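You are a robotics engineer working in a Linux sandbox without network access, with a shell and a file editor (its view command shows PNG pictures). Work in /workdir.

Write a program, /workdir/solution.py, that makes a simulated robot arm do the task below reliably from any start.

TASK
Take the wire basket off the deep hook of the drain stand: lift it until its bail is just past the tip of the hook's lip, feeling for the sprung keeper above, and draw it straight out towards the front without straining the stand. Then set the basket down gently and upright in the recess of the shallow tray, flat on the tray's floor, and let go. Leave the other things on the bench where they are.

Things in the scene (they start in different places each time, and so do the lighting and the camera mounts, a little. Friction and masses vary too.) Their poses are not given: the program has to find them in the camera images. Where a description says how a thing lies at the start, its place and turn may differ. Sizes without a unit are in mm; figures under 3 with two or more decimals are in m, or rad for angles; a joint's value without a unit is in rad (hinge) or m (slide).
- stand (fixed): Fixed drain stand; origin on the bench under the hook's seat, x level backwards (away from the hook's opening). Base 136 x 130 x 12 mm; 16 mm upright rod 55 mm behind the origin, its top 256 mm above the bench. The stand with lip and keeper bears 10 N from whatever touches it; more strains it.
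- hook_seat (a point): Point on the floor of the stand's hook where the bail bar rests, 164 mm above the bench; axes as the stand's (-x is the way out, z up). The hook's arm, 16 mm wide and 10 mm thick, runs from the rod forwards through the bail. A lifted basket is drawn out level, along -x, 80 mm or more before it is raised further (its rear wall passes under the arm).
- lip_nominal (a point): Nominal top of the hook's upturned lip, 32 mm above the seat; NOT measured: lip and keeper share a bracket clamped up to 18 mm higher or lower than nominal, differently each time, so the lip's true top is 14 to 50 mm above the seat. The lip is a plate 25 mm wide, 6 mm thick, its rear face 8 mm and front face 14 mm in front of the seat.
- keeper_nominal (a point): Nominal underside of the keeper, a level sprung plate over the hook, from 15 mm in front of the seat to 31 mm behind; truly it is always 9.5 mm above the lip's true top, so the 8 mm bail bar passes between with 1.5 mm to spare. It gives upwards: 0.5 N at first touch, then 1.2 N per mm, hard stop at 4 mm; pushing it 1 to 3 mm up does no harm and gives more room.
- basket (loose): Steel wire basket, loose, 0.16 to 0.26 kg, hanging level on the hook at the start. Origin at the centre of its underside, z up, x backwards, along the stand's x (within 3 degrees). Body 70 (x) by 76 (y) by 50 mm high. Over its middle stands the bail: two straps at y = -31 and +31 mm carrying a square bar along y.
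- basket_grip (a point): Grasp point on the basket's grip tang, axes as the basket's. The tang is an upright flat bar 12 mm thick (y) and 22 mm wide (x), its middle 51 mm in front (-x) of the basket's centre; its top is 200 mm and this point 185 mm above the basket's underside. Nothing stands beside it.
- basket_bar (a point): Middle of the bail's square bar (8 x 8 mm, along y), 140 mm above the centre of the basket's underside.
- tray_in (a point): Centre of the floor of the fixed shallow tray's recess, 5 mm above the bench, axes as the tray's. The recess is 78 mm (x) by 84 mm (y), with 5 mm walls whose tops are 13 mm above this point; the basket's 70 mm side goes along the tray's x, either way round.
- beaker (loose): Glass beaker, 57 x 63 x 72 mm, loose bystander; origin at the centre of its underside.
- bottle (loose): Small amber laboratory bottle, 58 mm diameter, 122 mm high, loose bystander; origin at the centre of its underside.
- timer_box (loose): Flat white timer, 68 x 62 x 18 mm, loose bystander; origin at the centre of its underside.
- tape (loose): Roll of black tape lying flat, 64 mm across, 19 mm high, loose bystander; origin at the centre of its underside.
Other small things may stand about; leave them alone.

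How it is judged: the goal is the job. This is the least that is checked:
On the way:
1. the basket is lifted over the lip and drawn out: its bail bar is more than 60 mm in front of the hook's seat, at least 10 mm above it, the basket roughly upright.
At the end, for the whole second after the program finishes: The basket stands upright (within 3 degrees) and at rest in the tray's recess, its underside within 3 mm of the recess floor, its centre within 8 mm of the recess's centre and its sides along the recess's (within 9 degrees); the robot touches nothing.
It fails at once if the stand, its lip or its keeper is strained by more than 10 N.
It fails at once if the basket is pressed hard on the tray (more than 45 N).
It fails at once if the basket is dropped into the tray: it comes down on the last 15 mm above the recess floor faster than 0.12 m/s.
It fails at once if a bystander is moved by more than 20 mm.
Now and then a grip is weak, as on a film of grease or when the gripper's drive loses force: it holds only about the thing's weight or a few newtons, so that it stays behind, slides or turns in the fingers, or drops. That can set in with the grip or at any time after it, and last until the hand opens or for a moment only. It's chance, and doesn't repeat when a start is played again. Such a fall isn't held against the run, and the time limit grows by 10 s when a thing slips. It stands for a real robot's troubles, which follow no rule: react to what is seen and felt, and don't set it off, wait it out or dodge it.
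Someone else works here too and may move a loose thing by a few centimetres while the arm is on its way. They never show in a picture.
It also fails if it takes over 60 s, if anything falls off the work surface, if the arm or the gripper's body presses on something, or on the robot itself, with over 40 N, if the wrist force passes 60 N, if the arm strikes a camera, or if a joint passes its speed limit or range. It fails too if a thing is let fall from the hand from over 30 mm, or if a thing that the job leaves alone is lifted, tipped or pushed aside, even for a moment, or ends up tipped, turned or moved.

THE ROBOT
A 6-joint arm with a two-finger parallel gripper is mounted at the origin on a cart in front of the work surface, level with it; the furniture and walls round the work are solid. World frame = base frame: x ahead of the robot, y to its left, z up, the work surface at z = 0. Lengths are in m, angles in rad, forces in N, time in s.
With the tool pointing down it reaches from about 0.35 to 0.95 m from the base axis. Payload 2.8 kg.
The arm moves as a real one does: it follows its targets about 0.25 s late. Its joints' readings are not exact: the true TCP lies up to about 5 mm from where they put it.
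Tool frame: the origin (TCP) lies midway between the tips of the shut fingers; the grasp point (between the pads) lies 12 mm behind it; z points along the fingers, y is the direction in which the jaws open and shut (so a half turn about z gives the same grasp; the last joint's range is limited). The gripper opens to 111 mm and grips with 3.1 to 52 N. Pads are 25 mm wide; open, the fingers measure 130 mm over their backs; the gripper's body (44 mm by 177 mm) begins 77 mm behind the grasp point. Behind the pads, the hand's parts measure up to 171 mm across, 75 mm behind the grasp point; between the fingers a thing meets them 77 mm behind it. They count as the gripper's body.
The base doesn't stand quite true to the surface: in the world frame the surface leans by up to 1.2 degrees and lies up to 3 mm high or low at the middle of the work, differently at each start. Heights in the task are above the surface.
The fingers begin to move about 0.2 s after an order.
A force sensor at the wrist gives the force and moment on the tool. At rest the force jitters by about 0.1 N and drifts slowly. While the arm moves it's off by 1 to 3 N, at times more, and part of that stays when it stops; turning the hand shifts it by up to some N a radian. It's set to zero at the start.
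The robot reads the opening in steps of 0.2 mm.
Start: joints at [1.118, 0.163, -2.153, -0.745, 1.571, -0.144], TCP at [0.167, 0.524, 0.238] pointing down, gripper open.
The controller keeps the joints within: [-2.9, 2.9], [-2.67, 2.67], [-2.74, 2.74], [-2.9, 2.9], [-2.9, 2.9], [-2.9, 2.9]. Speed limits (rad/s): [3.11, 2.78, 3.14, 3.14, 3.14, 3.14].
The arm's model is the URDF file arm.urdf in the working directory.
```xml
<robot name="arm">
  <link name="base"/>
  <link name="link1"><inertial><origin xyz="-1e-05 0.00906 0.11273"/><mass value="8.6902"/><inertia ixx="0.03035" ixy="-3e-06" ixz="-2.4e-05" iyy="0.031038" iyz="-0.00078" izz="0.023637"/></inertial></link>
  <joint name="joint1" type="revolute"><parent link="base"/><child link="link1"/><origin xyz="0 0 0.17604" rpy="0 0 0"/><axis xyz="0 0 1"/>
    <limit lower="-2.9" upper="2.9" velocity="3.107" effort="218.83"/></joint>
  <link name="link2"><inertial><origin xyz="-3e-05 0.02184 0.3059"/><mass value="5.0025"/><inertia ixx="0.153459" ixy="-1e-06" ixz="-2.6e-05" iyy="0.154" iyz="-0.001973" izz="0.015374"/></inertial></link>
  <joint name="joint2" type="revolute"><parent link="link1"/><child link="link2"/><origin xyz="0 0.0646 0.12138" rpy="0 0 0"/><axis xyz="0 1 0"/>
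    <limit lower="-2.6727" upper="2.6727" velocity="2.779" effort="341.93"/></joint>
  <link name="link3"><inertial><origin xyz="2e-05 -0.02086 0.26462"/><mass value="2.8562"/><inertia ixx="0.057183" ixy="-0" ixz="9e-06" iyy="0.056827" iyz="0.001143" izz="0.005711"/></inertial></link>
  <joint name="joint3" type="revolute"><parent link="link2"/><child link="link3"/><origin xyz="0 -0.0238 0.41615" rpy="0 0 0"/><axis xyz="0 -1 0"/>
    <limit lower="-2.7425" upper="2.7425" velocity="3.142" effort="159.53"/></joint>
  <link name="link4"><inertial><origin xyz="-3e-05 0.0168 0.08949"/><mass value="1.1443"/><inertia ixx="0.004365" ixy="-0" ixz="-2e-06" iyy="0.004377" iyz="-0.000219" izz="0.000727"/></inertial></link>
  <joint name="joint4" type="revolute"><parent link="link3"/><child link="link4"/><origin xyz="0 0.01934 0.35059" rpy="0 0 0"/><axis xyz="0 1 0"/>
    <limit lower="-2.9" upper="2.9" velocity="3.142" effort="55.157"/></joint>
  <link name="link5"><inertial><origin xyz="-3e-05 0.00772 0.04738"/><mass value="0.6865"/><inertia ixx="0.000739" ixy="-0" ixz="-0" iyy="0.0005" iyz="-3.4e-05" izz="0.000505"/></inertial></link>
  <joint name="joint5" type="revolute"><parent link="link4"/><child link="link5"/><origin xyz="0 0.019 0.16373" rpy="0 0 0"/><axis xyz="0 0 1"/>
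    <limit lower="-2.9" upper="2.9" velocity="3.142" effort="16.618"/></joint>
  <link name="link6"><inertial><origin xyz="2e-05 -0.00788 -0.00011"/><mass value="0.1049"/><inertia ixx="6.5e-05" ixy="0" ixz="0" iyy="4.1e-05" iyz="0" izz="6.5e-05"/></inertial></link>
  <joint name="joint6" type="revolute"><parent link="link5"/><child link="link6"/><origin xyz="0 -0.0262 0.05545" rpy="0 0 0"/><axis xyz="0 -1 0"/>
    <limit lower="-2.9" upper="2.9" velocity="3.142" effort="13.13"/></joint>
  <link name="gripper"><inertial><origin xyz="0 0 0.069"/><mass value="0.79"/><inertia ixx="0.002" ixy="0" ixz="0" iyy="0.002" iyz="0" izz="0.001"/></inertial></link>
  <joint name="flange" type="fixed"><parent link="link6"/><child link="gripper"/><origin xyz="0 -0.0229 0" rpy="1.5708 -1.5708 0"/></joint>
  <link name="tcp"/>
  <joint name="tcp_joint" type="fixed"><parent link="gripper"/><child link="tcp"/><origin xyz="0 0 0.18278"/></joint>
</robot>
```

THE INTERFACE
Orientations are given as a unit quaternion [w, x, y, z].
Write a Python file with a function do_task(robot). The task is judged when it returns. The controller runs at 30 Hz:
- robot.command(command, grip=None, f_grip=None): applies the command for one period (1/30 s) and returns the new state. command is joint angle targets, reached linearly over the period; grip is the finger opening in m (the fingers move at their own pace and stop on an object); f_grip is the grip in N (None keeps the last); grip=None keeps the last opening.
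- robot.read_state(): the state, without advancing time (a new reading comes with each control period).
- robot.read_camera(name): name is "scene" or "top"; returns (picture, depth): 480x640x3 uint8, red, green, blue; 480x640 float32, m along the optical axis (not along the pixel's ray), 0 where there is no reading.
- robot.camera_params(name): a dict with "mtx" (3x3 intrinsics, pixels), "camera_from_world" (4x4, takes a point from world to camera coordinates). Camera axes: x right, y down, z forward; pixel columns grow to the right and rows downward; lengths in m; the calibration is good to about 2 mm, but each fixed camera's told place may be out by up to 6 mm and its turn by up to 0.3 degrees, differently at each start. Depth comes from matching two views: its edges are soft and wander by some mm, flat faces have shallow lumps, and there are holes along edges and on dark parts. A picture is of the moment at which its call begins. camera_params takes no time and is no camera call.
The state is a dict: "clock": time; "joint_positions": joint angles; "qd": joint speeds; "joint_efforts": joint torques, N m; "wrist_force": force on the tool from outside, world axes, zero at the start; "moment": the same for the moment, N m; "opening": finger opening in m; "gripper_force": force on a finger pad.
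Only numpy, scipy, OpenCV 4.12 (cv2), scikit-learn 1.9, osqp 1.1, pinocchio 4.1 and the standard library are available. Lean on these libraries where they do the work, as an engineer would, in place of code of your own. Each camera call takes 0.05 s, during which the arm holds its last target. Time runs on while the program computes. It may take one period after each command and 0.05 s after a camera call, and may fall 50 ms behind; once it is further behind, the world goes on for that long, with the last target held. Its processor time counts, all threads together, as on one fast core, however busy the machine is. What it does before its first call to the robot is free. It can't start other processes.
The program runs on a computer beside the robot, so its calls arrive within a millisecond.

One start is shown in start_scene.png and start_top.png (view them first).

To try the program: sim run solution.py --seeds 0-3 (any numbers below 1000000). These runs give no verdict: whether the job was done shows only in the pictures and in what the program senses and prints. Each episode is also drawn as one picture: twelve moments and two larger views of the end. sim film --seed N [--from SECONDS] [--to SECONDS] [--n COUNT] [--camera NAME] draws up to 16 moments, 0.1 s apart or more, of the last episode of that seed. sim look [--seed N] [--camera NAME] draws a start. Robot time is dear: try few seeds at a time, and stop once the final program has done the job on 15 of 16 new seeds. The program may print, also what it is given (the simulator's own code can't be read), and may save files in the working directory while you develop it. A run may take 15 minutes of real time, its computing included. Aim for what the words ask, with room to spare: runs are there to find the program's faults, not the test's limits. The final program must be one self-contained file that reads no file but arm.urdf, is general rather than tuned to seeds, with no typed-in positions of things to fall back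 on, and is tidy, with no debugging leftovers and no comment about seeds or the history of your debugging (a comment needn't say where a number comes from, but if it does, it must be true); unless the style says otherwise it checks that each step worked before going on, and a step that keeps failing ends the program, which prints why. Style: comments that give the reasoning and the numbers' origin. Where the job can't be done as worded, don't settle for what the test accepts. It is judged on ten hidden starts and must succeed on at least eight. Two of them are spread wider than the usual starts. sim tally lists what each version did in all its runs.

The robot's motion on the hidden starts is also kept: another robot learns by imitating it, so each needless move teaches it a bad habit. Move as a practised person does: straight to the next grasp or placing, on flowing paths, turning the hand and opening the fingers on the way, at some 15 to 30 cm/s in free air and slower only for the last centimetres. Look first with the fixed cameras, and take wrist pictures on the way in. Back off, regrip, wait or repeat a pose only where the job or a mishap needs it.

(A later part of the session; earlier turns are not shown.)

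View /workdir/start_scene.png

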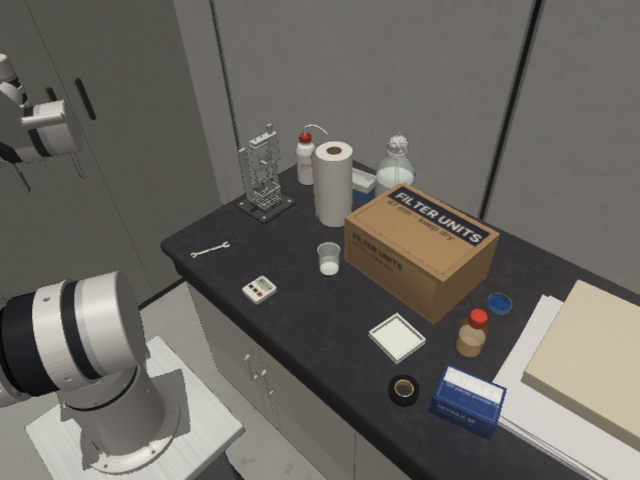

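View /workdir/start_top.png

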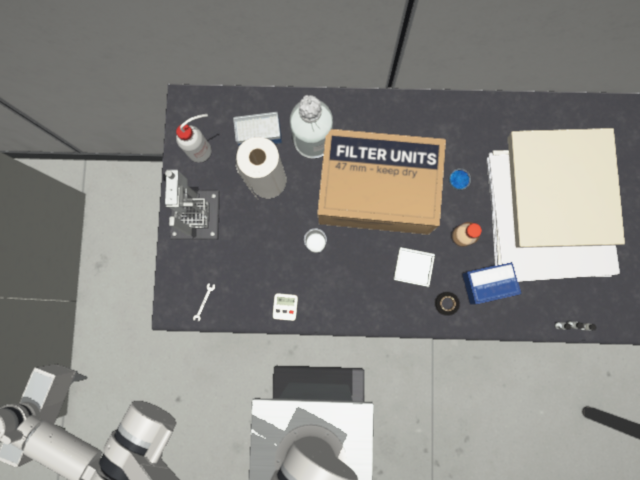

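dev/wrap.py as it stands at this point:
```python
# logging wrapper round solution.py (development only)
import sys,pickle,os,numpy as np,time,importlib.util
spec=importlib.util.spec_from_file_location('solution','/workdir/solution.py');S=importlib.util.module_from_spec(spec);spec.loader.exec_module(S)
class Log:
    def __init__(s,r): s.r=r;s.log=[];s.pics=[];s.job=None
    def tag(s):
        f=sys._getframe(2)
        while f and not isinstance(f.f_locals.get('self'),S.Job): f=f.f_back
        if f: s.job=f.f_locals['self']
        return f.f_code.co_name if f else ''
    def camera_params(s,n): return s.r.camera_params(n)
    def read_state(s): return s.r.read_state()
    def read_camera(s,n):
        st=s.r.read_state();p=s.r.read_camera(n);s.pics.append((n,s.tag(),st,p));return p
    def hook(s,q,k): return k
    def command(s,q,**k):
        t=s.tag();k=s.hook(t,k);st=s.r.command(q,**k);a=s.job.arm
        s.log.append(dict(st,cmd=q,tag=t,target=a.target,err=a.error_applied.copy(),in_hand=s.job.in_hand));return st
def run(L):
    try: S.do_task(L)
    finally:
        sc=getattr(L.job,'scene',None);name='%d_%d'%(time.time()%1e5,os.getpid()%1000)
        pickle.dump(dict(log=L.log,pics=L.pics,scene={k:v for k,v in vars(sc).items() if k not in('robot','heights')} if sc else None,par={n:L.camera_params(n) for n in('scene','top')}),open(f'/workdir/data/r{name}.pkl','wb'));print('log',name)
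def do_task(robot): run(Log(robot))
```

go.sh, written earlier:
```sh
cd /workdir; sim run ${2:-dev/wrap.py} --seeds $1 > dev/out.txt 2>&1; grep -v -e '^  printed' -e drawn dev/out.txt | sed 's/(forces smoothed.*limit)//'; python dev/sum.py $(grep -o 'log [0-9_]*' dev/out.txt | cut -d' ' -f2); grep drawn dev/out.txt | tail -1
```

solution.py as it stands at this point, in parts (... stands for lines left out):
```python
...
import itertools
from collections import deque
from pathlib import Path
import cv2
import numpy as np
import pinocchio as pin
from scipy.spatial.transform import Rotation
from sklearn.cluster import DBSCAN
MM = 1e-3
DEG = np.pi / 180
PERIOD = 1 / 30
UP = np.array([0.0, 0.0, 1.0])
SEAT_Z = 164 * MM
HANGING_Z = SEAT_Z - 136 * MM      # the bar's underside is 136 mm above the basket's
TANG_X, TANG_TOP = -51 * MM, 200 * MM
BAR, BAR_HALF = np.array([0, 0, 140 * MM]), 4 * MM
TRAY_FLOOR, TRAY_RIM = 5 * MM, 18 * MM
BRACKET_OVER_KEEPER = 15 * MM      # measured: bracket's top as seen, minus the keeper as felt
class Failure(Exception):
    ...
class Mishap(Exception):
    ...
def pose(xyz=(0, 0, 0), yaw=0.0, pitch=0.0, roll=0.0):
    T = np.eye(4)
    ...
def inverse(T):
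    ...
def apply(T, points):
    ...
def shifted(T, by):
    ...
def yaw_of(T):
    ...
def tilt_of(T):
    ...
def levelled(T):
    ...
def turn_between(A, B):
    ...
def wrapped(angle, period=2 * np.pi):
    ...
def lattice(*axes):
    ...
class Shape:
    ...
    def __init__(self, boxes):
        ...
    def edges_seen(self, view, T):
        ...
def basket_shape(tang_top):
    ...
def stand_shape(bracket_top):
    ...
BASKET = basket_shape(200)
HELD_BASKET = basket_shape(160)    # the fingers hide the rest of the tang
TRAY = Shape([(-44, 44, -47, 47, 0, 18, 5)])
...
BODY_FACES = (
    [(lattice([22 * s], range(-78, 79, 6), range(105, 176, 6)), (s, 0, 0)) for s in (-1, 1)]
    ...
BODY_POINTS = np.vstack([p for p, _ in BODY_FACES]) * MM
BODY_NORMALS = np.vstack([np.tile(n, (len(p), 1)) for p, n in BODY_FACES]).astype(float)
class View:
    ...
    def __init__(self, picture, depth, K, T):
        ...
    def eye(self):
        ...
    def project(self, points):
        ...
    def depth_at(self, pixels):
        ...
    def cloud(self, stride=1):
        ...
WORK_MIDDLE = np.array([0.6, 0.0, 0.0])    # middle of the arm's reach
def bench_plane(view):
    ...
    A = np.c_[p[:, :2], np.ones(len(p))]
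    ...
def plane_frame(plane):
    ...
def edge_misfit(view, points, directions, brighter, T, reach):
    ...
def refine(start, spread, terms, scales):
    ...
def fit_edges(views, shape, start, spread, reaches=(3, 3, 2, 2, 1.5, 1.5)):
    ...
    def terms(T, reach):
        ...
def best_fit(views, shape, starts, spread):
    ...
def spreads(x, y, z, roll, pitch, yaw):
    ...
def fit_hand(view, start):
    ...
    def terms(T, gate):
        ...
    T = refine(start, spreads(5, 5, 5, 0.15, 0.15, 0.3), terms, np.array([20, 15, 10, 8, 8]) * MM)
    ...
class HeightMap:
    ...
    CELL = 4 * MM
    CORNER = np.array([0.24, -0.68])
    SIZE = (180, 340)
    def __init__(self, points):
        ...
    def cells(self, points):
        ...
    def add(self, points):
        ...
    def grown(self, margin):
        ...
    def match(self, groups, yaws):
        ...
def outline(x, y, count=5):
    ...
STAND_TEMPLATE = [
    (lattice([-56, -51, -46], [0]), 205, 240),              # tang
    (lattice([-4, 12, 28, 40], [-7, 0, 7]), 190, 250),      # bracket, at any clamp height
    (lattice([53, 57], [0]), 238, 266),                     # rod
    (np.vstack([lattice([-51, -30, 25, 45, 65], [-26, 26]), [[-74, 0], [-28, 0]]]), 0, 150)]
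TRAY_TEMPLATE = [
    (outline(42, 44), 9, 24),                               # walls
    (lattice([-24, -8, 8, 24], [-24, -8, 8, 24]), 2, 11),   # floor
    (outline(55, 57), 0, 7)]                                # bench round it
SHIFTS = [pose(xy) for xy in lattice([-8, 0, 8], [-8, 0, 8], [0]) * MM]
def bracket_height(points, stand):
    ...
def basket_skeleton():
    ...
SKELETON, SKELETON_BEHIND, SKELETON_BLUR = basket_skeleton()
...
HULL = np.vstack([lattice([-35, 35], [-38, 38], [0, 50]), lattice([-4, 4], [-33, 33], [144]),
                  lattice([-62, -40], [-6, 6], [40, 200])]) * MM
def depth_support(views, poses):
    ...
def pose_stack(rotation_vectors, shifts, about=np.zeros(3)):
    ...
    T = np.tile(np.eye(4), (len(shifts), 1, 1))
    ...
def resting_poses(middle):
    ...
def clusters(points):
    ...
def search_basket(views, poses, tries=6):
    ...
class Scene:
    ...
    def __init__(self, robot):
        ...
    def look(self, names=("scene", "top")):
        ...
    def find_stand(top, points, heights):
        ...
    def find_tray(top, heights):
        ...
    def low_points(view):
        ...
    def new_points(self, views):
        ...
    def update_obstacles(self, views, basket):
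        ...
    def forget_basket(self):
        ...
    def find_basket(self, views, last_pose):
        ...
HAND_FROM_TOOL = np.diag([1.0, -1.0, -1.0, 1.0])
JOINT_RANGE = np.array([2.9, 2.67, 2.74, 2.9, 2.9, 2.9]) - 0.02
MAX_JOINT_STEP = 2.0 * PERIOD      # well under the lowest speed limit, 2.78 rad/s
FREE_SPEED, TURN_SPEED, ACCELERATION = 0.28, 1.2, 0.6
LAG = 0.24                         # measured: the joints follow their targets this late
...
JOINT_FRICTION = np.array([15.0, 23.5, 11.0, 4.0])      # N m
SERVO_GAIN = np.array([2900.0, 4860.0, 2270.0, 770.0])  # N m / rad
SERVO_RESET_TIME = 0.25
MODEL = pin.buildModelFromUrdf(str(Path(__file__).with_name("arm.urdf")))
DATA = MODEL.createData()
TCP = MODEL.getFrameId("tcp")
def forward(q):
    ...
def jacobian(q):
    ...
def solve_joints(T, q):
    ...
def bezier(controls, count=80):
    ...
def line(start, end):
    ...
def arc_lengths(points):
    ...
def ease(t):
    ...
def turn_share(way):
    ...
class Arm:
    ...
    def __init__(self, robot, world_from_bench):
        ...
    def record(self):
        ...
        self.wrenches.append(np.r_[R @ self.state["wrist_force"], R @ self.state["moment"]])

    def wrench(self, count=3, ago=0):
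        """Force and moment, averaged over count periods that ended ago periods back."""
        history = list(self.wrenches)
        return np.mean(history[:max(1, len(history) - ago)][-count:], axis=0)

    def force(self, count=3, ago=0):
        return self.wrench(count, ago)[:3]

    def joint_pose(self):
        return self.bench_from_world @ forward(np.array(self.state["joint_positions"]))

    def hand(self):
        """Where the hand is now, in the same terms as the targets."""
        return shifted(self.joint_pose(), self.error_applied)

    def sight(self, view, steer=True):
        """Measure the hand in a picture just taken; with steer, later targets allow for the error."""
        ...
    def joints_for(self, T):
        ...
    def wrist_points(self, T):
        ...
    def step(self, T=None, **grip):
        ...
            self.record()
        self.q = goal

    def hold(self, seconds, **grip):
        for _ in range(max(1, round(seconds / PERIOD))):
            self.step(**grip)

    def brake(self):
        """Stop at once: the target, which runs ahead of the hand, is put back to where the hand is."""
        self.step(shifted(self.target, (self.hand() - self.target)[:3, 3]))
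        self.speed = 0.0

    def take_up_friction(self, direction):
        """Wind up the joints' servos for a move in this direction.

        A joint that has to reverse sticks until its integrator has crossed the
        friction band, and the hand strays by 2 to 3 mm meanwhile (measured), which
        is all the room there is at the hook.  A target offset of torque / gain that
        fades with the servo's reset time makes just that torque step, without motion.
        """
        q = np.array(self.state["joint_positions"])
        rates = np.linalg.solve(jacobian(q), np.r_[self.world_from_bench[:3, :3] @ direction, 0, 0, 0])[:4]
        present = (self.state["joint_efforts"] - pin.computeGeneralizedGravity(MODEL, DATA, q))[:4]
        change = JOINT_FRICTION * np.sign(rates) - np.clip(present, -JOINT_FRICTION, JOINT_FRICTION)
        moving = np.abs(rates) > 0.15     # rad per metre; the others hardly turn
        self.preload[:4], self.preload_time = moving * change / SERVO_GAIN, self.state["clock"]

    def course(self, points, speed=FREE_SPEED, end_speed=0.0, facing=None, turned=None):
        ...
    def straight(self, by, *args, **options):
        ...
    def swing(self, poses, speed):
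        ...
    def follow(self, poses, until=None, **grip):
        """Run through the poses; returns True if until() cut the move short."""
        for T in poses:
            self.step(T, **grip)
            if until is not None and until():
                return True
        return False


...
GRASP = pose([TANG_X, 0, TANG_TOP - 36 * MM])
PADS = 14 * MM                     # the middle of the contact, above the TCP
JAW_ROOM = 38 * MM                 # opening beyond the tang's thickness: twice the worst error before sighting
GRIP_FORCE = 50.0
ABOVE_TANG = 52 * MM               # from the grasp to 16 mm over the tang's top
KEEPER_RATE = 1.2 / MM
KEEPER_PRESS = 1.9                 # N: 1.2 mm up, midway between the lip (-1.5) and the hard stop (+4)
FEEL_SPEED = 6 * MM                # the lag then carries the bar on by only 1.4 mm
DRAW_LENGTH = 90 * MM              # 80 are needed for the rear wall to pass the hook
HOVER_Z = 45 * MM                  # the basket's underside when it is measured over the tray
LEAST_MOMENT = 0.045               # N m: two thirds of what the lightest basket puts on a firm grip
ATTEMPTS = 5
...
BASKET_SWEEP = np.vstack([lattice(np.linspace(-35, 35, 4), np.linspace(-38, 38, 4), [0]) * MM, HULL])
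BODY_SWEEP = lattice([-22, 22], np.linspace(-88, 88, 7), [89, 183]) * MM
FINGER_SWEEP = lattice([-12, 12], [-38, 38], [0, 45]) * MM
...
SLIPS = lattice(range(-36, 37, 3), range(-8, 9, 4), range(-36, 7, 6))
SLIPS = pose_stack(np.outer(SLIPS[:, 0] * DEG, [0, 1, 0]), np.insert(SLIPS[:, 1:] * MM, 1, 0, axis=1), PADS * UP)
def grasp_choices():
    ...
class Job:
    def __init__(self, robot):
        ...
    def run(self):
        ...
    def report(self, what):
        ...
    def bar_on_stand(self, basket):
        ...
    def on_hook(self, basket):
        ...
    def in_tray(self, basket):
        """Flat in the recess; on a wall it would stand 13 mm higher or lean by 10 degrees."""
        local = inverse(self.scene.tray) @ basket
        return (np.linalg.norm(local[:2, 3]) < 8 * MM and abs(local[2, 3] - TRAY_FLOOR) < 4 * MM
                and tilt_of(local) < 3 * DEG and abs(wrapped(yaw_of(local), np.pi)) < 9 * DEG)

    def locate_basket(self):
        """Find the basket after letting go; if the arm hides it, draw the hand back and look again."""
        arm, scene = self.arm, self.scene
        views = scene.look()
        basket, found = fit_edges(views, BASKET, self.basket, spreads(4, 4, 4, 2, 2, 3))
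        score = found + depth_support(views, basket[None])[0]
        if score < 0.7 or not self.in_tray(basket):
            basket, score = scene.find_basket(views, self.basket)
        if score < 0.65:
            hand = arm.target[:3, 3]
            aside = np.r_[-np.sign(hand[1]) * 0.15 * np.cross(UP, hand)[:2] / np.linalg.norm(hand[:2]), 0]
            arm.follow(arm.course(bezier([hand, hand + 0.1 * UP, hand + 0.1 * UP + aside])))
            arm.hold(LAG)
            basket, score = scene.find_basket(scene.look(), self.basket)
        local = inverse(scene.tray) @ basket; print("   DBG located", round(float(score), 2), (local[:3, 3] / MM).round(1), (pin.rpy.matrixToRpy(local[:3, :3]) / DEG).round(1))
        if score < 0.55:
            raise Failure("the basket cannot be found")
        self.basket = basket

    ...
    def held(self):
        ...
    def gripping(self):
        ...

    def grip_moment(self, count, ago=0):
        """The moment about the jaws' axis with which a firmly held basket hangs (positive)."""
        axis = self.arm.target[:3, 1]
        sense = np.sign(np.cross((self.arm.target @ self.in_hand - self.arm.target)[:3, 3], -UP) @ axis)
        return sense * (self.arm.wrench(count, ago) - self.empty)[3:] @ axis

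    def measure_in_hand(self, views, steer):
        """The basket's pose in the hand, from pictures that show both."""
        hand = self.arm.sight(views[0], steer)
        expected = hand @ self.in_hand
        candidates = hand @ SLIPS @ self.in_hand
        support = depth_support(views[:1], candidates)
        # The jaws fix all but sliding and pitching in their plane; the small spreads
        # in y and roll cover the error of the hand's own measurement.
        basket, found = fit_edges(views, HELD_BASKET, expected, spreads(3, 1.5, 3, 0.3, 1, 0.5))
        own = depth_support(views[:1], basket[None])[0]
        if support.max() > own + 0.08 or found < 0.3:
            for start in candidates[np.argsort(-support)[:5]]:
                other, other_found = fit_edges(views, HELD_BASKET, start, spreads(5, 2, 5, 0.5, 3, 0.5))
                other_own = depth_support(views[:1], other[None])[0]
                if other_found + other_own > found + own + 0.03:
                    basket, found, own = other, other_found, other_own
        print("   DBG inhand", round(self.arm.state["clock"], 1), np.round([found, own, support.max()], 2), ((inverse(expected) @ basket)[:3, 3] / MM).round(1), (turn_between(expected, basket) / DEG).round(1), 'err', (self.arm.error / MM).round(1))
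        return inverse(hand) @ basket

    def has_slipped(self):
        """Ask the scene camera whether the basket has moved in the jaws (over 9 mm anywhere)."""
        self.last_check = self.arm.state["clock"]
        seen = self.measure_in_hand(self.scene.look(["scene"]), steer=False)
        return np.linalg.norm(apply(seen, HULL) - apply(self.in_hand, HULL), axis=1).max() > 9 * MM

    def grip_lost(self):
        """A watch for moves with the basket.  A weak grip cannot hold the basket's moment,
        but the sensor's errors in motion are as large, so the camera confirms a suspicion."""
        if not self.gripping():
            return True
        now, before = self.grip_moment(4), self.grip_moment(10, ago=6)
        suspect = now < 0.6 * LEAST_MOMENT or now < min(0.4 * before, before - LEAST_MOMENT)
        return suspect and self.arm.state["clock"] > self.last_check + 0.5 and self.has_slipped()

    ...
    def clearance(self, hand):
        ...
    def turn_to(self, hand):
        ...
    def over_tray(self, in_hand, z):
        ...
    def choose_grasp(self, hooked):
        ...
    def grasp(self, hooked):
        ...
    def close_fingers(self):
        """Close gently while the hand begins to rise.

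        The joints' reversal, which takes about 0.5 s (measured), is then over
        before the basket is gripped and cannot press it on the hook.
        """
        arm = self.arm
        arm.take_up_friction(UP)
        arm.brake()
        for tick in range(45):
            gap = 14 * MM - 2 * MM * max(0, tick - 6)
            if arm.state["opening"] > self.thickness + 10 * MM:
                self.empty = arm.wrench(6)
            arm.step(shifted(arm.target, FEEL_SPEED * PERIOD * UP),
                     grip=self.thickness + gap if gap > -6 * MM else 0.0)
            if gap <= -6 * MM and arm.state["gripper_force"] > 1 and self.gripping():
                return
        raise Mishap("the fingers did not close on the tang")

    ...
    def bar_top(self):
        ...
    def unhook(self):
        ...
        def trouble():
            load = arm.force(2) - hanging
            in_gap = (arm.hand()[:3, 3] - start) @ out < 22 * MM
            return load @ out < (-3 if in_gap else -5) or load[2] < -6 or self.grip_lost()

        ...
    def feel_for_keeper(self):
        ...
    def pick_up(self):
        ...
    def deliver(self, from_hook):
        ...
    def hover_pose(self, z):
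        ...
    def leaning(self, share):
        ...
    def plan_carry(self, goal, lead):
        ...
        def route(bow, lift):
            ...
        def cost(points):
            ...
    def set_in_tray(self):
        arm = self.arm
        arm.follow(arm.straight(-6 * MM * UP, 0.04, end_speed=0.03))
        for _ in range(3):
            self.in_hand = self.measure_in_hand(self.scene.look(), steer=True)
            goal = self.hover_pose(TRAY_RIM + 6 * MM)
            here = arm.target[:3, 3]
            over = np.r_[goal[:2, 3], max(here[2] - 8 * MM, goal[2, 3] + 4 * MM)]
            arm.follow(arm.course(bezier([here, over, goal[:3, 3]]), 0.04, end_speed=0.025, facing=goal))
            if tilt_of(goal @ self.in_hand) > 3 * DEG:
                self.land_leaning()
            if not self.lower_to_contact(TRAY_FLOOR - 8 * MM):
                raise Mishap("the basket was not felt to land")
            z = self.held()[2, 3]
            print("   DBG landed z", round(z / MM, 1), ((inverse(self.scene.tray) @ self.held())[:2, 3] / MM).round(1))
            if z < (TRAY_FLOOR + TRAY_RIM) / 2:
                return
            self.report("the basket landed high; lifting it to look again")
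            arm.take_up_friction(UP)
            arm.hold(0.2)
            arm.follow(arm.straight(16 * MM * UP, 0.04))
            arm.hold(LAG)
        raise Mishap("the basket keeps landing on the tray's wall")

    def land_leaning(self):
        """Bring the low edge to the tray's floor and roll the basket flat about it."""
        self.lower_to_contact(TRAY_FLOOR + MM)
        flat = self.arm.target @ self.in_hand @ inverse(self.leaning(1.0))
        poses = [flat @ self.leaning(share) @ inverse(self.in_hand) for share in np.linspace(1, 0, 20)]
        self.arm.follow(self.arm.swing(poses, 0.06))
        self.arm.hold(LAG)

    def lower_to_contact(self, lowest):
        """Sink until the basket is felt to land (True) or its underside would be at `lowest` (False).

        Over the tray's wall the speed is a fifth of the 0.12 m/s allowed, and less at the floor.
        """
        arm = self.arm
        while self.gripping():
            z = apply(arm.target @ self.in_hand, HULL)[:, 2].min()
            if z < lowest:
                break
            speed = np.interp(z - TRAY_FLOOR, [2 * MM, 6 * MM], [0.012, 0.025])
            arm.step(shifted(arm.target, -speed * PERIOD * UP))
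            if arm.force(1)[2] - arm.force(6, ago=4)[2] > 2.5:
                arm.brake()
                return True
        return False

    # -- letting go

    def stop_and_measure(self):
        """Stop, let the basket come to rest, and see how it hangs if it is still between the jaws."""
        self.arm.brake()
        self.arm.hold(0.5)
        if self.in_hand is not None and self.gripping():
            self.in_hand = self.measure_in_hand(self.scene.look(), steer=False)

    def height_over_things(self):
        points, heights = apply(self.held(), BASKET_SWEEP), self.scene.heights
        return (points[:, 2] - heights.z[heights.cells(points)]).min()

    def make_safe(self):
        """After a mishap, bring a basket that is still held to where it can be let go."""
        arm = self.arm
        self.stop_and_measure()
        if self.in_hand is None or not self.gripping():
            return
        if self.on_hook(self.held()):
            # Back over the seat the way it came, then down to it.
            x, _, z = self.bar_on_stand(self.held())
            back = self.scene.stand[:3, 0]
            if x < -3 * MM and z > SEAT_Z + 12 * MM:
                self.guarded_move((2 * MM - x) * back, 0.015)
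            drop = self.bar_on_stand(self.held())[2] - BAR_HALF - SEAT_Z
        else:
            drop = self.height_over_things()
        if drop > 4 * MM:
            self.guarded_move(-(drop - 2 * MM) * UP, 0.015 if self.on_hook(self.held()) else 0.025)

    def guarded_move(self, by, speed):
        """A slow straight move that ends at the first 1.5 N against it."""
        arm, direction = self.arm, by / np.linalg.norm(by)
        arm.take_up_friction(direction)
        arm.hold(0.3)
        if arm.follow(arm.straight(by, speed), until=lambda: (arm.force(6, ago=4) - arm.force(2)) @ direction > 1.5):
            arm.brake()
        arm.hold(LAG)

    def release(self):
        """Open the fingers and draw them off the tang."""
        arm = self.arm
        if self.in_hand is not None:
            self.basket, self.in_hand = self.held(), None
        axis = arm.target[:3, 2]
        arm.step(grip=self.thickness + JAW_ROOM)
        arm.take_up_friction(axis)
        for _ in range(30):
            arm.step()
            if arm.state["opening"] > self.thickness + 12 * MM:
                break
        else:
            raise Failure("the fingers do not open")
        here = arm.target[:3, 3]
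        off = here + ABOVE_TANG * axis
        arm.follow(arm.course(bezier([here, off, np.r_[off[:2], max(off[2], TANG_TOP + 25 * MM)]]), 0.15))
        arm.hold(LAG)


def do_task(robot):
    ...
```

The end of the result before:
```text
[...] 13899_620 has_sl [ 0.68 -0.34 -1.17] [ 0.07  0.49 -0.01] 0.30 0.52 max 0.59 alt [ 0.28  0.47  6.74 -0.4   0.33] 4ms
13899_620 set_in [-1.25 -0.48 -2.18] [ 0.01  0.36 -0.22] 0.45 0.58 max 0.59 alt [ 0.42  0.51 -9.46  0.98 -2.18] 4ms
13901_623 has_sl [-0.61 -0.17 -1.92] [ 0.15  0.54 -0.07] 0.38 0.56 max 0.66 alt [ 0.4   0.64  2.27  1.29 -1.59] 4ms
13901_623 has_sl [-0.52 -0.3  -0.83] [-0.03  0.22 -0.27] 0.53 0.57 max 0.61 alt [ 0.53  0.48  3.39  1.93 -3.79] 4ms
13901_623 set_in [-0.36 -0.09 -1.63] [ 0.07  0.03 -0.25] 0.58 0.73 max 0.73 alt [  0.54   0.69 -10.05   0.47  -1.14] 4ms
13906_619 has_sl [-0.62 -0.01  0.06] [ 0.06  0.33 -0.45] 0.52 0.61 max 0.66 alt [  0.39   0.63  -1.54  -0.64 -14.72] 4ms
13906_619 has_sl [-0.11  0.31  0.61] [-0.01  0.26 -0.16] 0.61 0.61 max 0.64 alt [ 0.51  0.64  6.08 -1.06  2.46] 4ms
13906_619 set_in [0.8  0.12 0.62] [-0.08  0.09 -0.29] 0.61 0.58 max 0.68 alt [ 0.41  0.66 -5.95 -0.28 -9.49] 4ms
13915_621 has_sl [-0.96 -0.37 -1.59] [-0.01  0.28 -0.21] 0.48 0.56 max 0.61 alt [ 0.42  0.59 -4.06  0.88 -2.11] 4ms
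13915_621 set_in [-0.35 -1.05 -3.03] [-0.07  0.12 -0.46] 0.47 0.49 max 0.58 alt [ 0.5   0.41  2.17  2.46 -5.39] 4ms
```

```bash
cd /workdir; cat > dev/ed.py <<'E'
s=open('/workdir/solution.py').read()
def rep(a,b):
    global s
    assert s.count(a)==1,(s.count(a),a)
    s=s.replace(a,b)
def between(a,b,new):
    global s
    i=s.index(a);j=s.index(b,i);s=s[:i]+new+s[j:]
def save(): open('/workdir/solution.py','w').write(s)
E
cd dev; python - <<'E'
from ed import *
between('    def brake(self)','    def take_up_friction','''    def brake(self, coast=0.0):
        """Stop short: put the target, which runs ahead of the hand, back to all but a share of its lead."""
        self.step(shifted(self.target, (1 - coast) * (self.hand() - self.target)[:3, 3]))
        self.speed = 0.0

''')
rep('''returns True if until() cut the move short."""''','''returns True if until() cut the move short."""''')
rep('''            if until is not None and until():
                return True''','''            if until is not None and until():
                # From speed, a dead stop would overshoot and swing back.
                self.brake(coast=0.5 if self.speed > 0.04 else 0.0)
                return True''')
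rep('''    def force(self, count=3, ago=0):
        return self.wrench(count, ago)[:3]
''','''    def force(self, count=3, ago=0):
        return self.wrench(count, ago)[:3]

    def usual_force(self):
        """The median force of the last second: a baseline that follows the sensor's wandering offset."""
        return np.median(self.wrenches, axis=0)[:3]
''')
rep('''abs(local[2, 3] - TRAY_FLOOR) < 4 * MM
                and tilt_of(local) < 3 * DEG''','''abs(local[2, 3] - TRAY_FLOOR) < 5 * MM
                and tilt_of(local) < 4.5 * DEG''')
rep('''        views = scene.look()
        basket, found = fit_edges(views, BASKET, self.basket, spreads(4, 4, 4, 2, 2, 3))
        score = found + depth_support(views, basket[None])[0]
        if score < 0.7 or not self.in_tray(basket):
            basket, score = scene.find_basket(views, self.basket)''','''        views = scene.look(["scene"])
        basket, found = fit_edges(views, BASKET, self.basket, spreads(2, 2, 2, 1, 1, 2))
        score = found + depth_support(views, basket[None])[0]
        print("   DBG quick", round(float(score), 2), self.in_tray(basket))
        if score < 0.8 or not self.in_tray(basket):
            basket, score = scene.find_basket(views + scene.look(["top"]), self.basket)''')
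between('    def measure_in_hand','    def has_slipped','''    def measure_in_hand(self, steer=False):
        """The basket's pose in the hand, from one scene picture that shows both."""
        views = self.scene.look(["scene"])
        self.last_check = self.arm.state["clock"]
        hand = self.arm.sight(views[0], steer)

        def fit(start, spread):
            basket, found = fit_edges(views, HELD_BASKET, start, spread)
            return basket, found + depth_support(views, basket[None])[0]

        # The jaws fix all but sliding and pitching in their plane; the small spreads
        # in y and roll cover the error of the hand's own measurement.
        basket, score = fit(hand @ self.in_hand, spreads(2.5, 1, 2, 0.3, 1, 0.5))
        candidates = hand @ SLIPS @ self.in_hand
        starts = candidates[np.argsort(-depth_support(views, candidates))[:5]]
        slipped, slipped_score = max((fit(T, spreads(5, 1.5, 5, 0.4, 3, 0.5)) for T in starts), key=lambda f: f[1])
        expected = hand @ self.in_hand; print("   DBG inhand", round(self.arm.state["clock"], 1), np.round([score, slipped_score], 2), [(((inverse(expected) @ b)[:3, 3] / MM).round(1).tolist(), (turn_between(expected, b)[1] / DEG).round(1).item()) for b in (basket, slipped)], 'err', (self.arm.error / MM).round(1))
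        # A fit that is one wire out scores up to 0.1 more than the true one (measured).
        return inverse(hand) @ (slipped if slipped_score > score + 0.17 else basket)

''')
rep('''        self.last_check = self.arm.state["clock"]
        seen = self.measure_in_hand(self.scene.look(["scene"]), steer=False)
''','''        seen = self.measure_in_hand()
''')
rep('''        suspect = now < 0.6 * LEAST_MOMENT or now < min(0.4 * before, before - LEAST_MOMENT)
''','''        suspect = (now < 0.5 * LEAST_MOMENT or now < min(0.4 * before, before - LEAST_MOMENT)
                   or self.arm.state["gripper_force"] < 0.5 * GRIP_FORCE)
''')
rep('''        arm.take_up_friction(UP)
        arm.brake()
        for tick in range(45):
            gap = 14 * MM - 2 * MM * max(0, tick - 6)''','''        arm.take_up_friction(UP)
        arm.brake(coast=0.6)
        for tick in range(45):
            gap = 14 * MM - 2 * MM * max(0, tick - 3)''')
rep('''            in_gap = (arm.hand()[:3, 3] - start) @ out < 22 * MM
            return load @ out < (-3 if in_gap else -5) or load[2] < -6 or self.grip_lost()
''','''            if (arm.hand()[:3, 3] - start) @ out < 20 * MM:
                return load @ out < -3 or load[2] < -6 or self.grip_lost()
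            return load @ out < -5 or not self.gripping()
''')
rep('''            self.in_hand = self.measure_in_hand(self.scene.look(), steer=True)
''','''            self.in_hand = self.measure_in_hand(steer=True)
''')
rep('self.lower_to_contact(TRAY_FLOOR - 8 * MM)','self.lower_to_contact(TRAY_FLOOR - 20 * MM)')
between('    def lower_to_contact','    def height_over_things','''    def lower_to_contact(self, lowest):
        """Sink until the basket is felt to land (True) or its underside would be at `lowest` (False).

        Over the tray's wall the speed is a fifth of the 0.12 m/s allowed, and less at the floor.
        """
        arm = self.arm
        while self.gripping():
            z = apply(arm.target @ self.in_hand, HULL)[:, 2].min()
            if z < lowest:
                break
            speed = np.interp(z - TRAY_FLOOR, [2 * MM, 7 * MM], [0.01, 0.025])
            arm.step(shifted(arm.target, -speed * PERIOD * UP))
            free = arm.usual_force()[2]
            if arm.force(1)[2] > free + 2.3:
                arm.brake()
                arm.hold(2 * PERIOD)
                if arm.force(2)[2] > free + 1.4:    # still borne, so it was no mere jolt
                    return True
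        return False

    # -- letting go

    def stop_and_measure(self):
        """Let the basket come to rest, and see how it hangs if it is still between the jaws."""
        if self.arm.speed == 0 and self.arm.state["clock"] == self.last_check:
            return
        self.arm.hold(0.5)
        if self.in_hand is not None and self.gripping():
            self.in_hand = self.measure_in_hand()

''')
between('    def make_safe','    def release','''    def make_safe(self):
        """After a mishap, set a basket that is still held on the hook or on what is under it."""
        arm = self.arm
        self.stop_and_measure()
        if self.in_hand is None or not self.gripping():
            return
        if not self.on_hook(self.held()):
            arm.take_up_friction(-UP)
            self.lower_to_contact(-15 * MM)
            return
        # Back over the seat the way it came, then down.  A light grip still bears the basket
        # but lets it turn, rather than strain the stand, should it meet the seat early.
        arm.step(f_grip=GRIP_FORCE / 4)
        x, _, z = self.bar_on_stand(self.held())
        if x < -3 * MM and z > SEAT_Z + 12 * MM:
            self.guarded_move((2 * MM - x) * self.scene.stand[:3, 0])
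        drop = self.bar_on_stand(self.held())[2] - BAR_HALF - SEAT_Z
        if drop > 4 * MM:
            self.guarded_move(-(drop - 2 * MM) * UP)

    def guarded_move(self, by):
        """A slow straight move that ends at the first 1.5 N against it."""
        arm, direction = self.arm, by / np.linalg.norm(by)
        arm.take_up_friction(direction)
        arm.hold(0.25)
        start = arm.target[:3, 3]

        def resisted():
            # The first 3 mm only let the keeper down again.
            moved = (arm.hand()[:3, 3] - start) @ direction
            return (arm.force(6, ago=4) - arm.force(2)) @ direction > (1.5 if moved > 3 * MM else 4)

        arm.follow(arm.straight(by, 0.015), until=resisted)
        arm.hold(LAG)

''')
save()
E
cat > fault.py <<'E'
# development only: imitates a weak grip, to exercise the recoveries
import sys,json;sys.path.insert(0,'/workdir/dev')
from wrap import *
class Fault(Log):
    t0=None;over=False;want=(None,None)
    def hook(s,tag,k):
        where,delay,kind,dur=json.load(open('/workdir/dev/fault.json')) if not hasattr(s,'cfg') else s.cfg;s.cfg=(where,delay,kind,dur)
        s.want=(k.get('grip') if k.get('grip') is not None else s.want[0],k.get('f_grip') or s.want[1])
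        t=s.log[-1]['clock'] if s.log else 0
        if s.t0 is None and tag==where:s.t0=t+delay
        if s.t0 is None or t<s.t0 or s.over:return k
        if t>s.t0+dur or s.want[0]>.02:
            s.over=True;return dict(grip=s.want[0],f_grip=s.want[1])
        return dict(f_grip=kind) if kind>1 else dict(grip=kind)
def do_task(robot): run(Fault(robot))
E
f(){ echo "$2" > /workdir/dev/fault.json; echo "=== $2"; bash /workdir/dev/go.sh $1 dev/fault.py; }
f 6 '["unhook",0.1,3.1,99]'; f 7 '["deliver",0.5,3.1,99]'; f 8 '["deliver",0.6,0.014,0.5]'
```

```text
=== ["unhook",0.1,3.1,99]
seed 6: ran (11.85 s, 0.5 s of it while the program computed)
  peaks : {'wrist_N': 3.41, 'joint_speed': 0.23}
       DBG hand err [-1.7 -0.4  5.6] support [0.59] 0.59
       DBG inhand 5.1 [0.54 1.11] [([-0.4, -0.1, -0.5], -0.4), ([-30.0, -0.2, -5.9], 8.4)] err [-1.7 -0.4  5.6]
    5.1 s: the basket has slipped in the fingers
       DBG inhand 5.7 [0.59 1.04] [([-0.4, -0.0, 0.0], 0.0), ([-32.0, 0.7, -6.2], 11.4)] err [-1.7 -0.4  5.6]
       DBG quick 0.71 False
       DBG located 0.79 [  -2.6 -544.    55.9] [-100.8  -45.1  -31.1]
    Stopped: the basket's tang cannot be reached
    log 14078_808
1 run
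seed 6 drawn, picture: /workdir/pics/film_21_6.png
=== ["deliver",0.5,3.1,99]
seed 7: ran (19.07 s, 0.13 s of it while the program computed)
  peaks : {'wrist_N': 10.9, 'joint_speed': 0.33}
       DBG hand err [-2.4  0.6  2.1] support [0.53] 0.55
       DBG keeper seen-felt -2.6 tick 44 weight [ 0.1  0.1 -2. ] M 0.096
       DBG inhand 6.9 [0.81 0.87] [([-1.5, -0.4, -2.2], 0.6), ([-7.0, -0.1, -3.5], 2.8)] err [-2.4  0.6  2.1]
       DBG pressed 2.48
       DBG inhand 9.3 [0.93 1.1 ] [([-4.3, -0.4, -3.8], 0.7), ([-9.2, 0.7, -5.8], 3.4)] err [-2.4  0.6  2.1]
    9.4 s: the basket has slipped or touched something
       DBG inhand 9.9 [-0.    0.94] [([1.2, -0.1, -0.2], -0.1), ([-60.0, -0.2, -9.6], 18.2)] err [-2.4  0.6  2.1]
       DBG inhand 13.4 [1.18 1.19] [([0.4, -0.3, -1.7], 0.2), ([0.0, -0.1, -1.9], 0.5)] err [-3.  -0.3  1.4]
       DBG landed z 4.8 [-3.  -1.4]
       DBG quick 1.18 True
       DBG located 1.18 [-2.2 -2.5  4.8] [-1.00e-01 -0.00e+00  1.79e+02]
    The basket stands in the tray.
    log 14108_842
1 run
14108_842 close: up push 0.3 side 1.5 | keeper+draw: down 2.2 side 1.2 | land 13.6 T 17.7 pics 12
seed 7 drawn, picture: /workdir/pics/film_22_7.png
=== ["deliver",0.6,0.014,0.5]
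seed 8: ran (20.7 s, 0.45 s of it while the program computed)
  peaks : {'wrist_N': 11.71, 'joint_speed': 0.21}
       DBG hand err [ 4.4 -0.5  1.8] support [0.63] 0.63
       DBG keeper seen-felt 0.5 tick 28 weight [-0.2  0.  -2.1] M 0.099
       DBG inhand 5.6 [0.98 0.99] [([0.4, -0.4, -1.8], 0.4), ([-0.2, -0.3, -1.9], 0.6)] err [ 4.4 -0.5  1.8]
       DBG pressed 1.97
       DBG inhand 8.3 [1.02 1.07] [([-2.9, -0.2, -2.9], 0.1), ([-3.6, 0.4, -3.4], 0.5)] err [ 4.4 -0.5  1.8]
       DBG inhand 8.8 [-0.31 -0.09] [([-0.4, 0.1, 0.4], 0.2), ([-74.1, 0.3, 0.9], 21.9)] err [ 4.4 -0.5  1.8]
    8.9 s: the basket has slipped or touched something
    9.4 s: the basket has come down on the way
       DBG quick -0.41 False
       DBG located 1.18 [ 1.305e+02 -2.573e+02  1.000e-01] [ 1.000e-01  1.000e-01 -1.752e+02]
       DBG hand err [ 5.5 -0.6  2. ] support [0.77] 0.77
       DBG inhand 16.5 [1.18 1.19] [([-0.4, -0.2, -0.3], -0.1), ([-0.4, -0.2, -0.3], -0.2)] err [ 4.9 -1.2  3.4]
       DBG landed z 5.6 [-1.5  0.3]
       DBG quick 1.42 True
       DBG located 1.42 [-1.1  0.8  6. ] [-2.000e-01  1.000e-01  1.788e+02]
    The basket stands in the tray.
    log 14155_878
1 run
14155_878 close: up push 0.3 side 2.8 | keeper+draw: down 2.3 side 1.2 | land 13.7 T 19.4 pics 17
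seed 8 drawn, picture: /workdir/pics/film_23_8.png
Traceback (most recent call last):
  File "/workdir/dev/sum.py", line 9, in <module>
    print(n,'close: up push %.1f side %.1f'%((F[c:f[0],2]-e[2]).max(),np.linalg.norm((F[c:f[0]]-e)[:,:2],axis=1).max()),'| keeper+draw: down %.1f side %.1f'%((h[2]-F[f[0]:end,2]).max(),np.linalg.norm((F[f[0]:end-15]-h)[:,:2],axis=1).max()),'| land %.1f'%(F[end:,2].max()-h[2]),'T %.1f'%t[-1],'pics',len(d['pics']))
                                                                                                                                                                                         ~~~~~~~~~~~~~~~~~~~~~~~~~~~~~~~~~~~~~~~~~~~~~~~~~~~^^
ValueError: zero-size array to reduction operation maximum which has no identity
```

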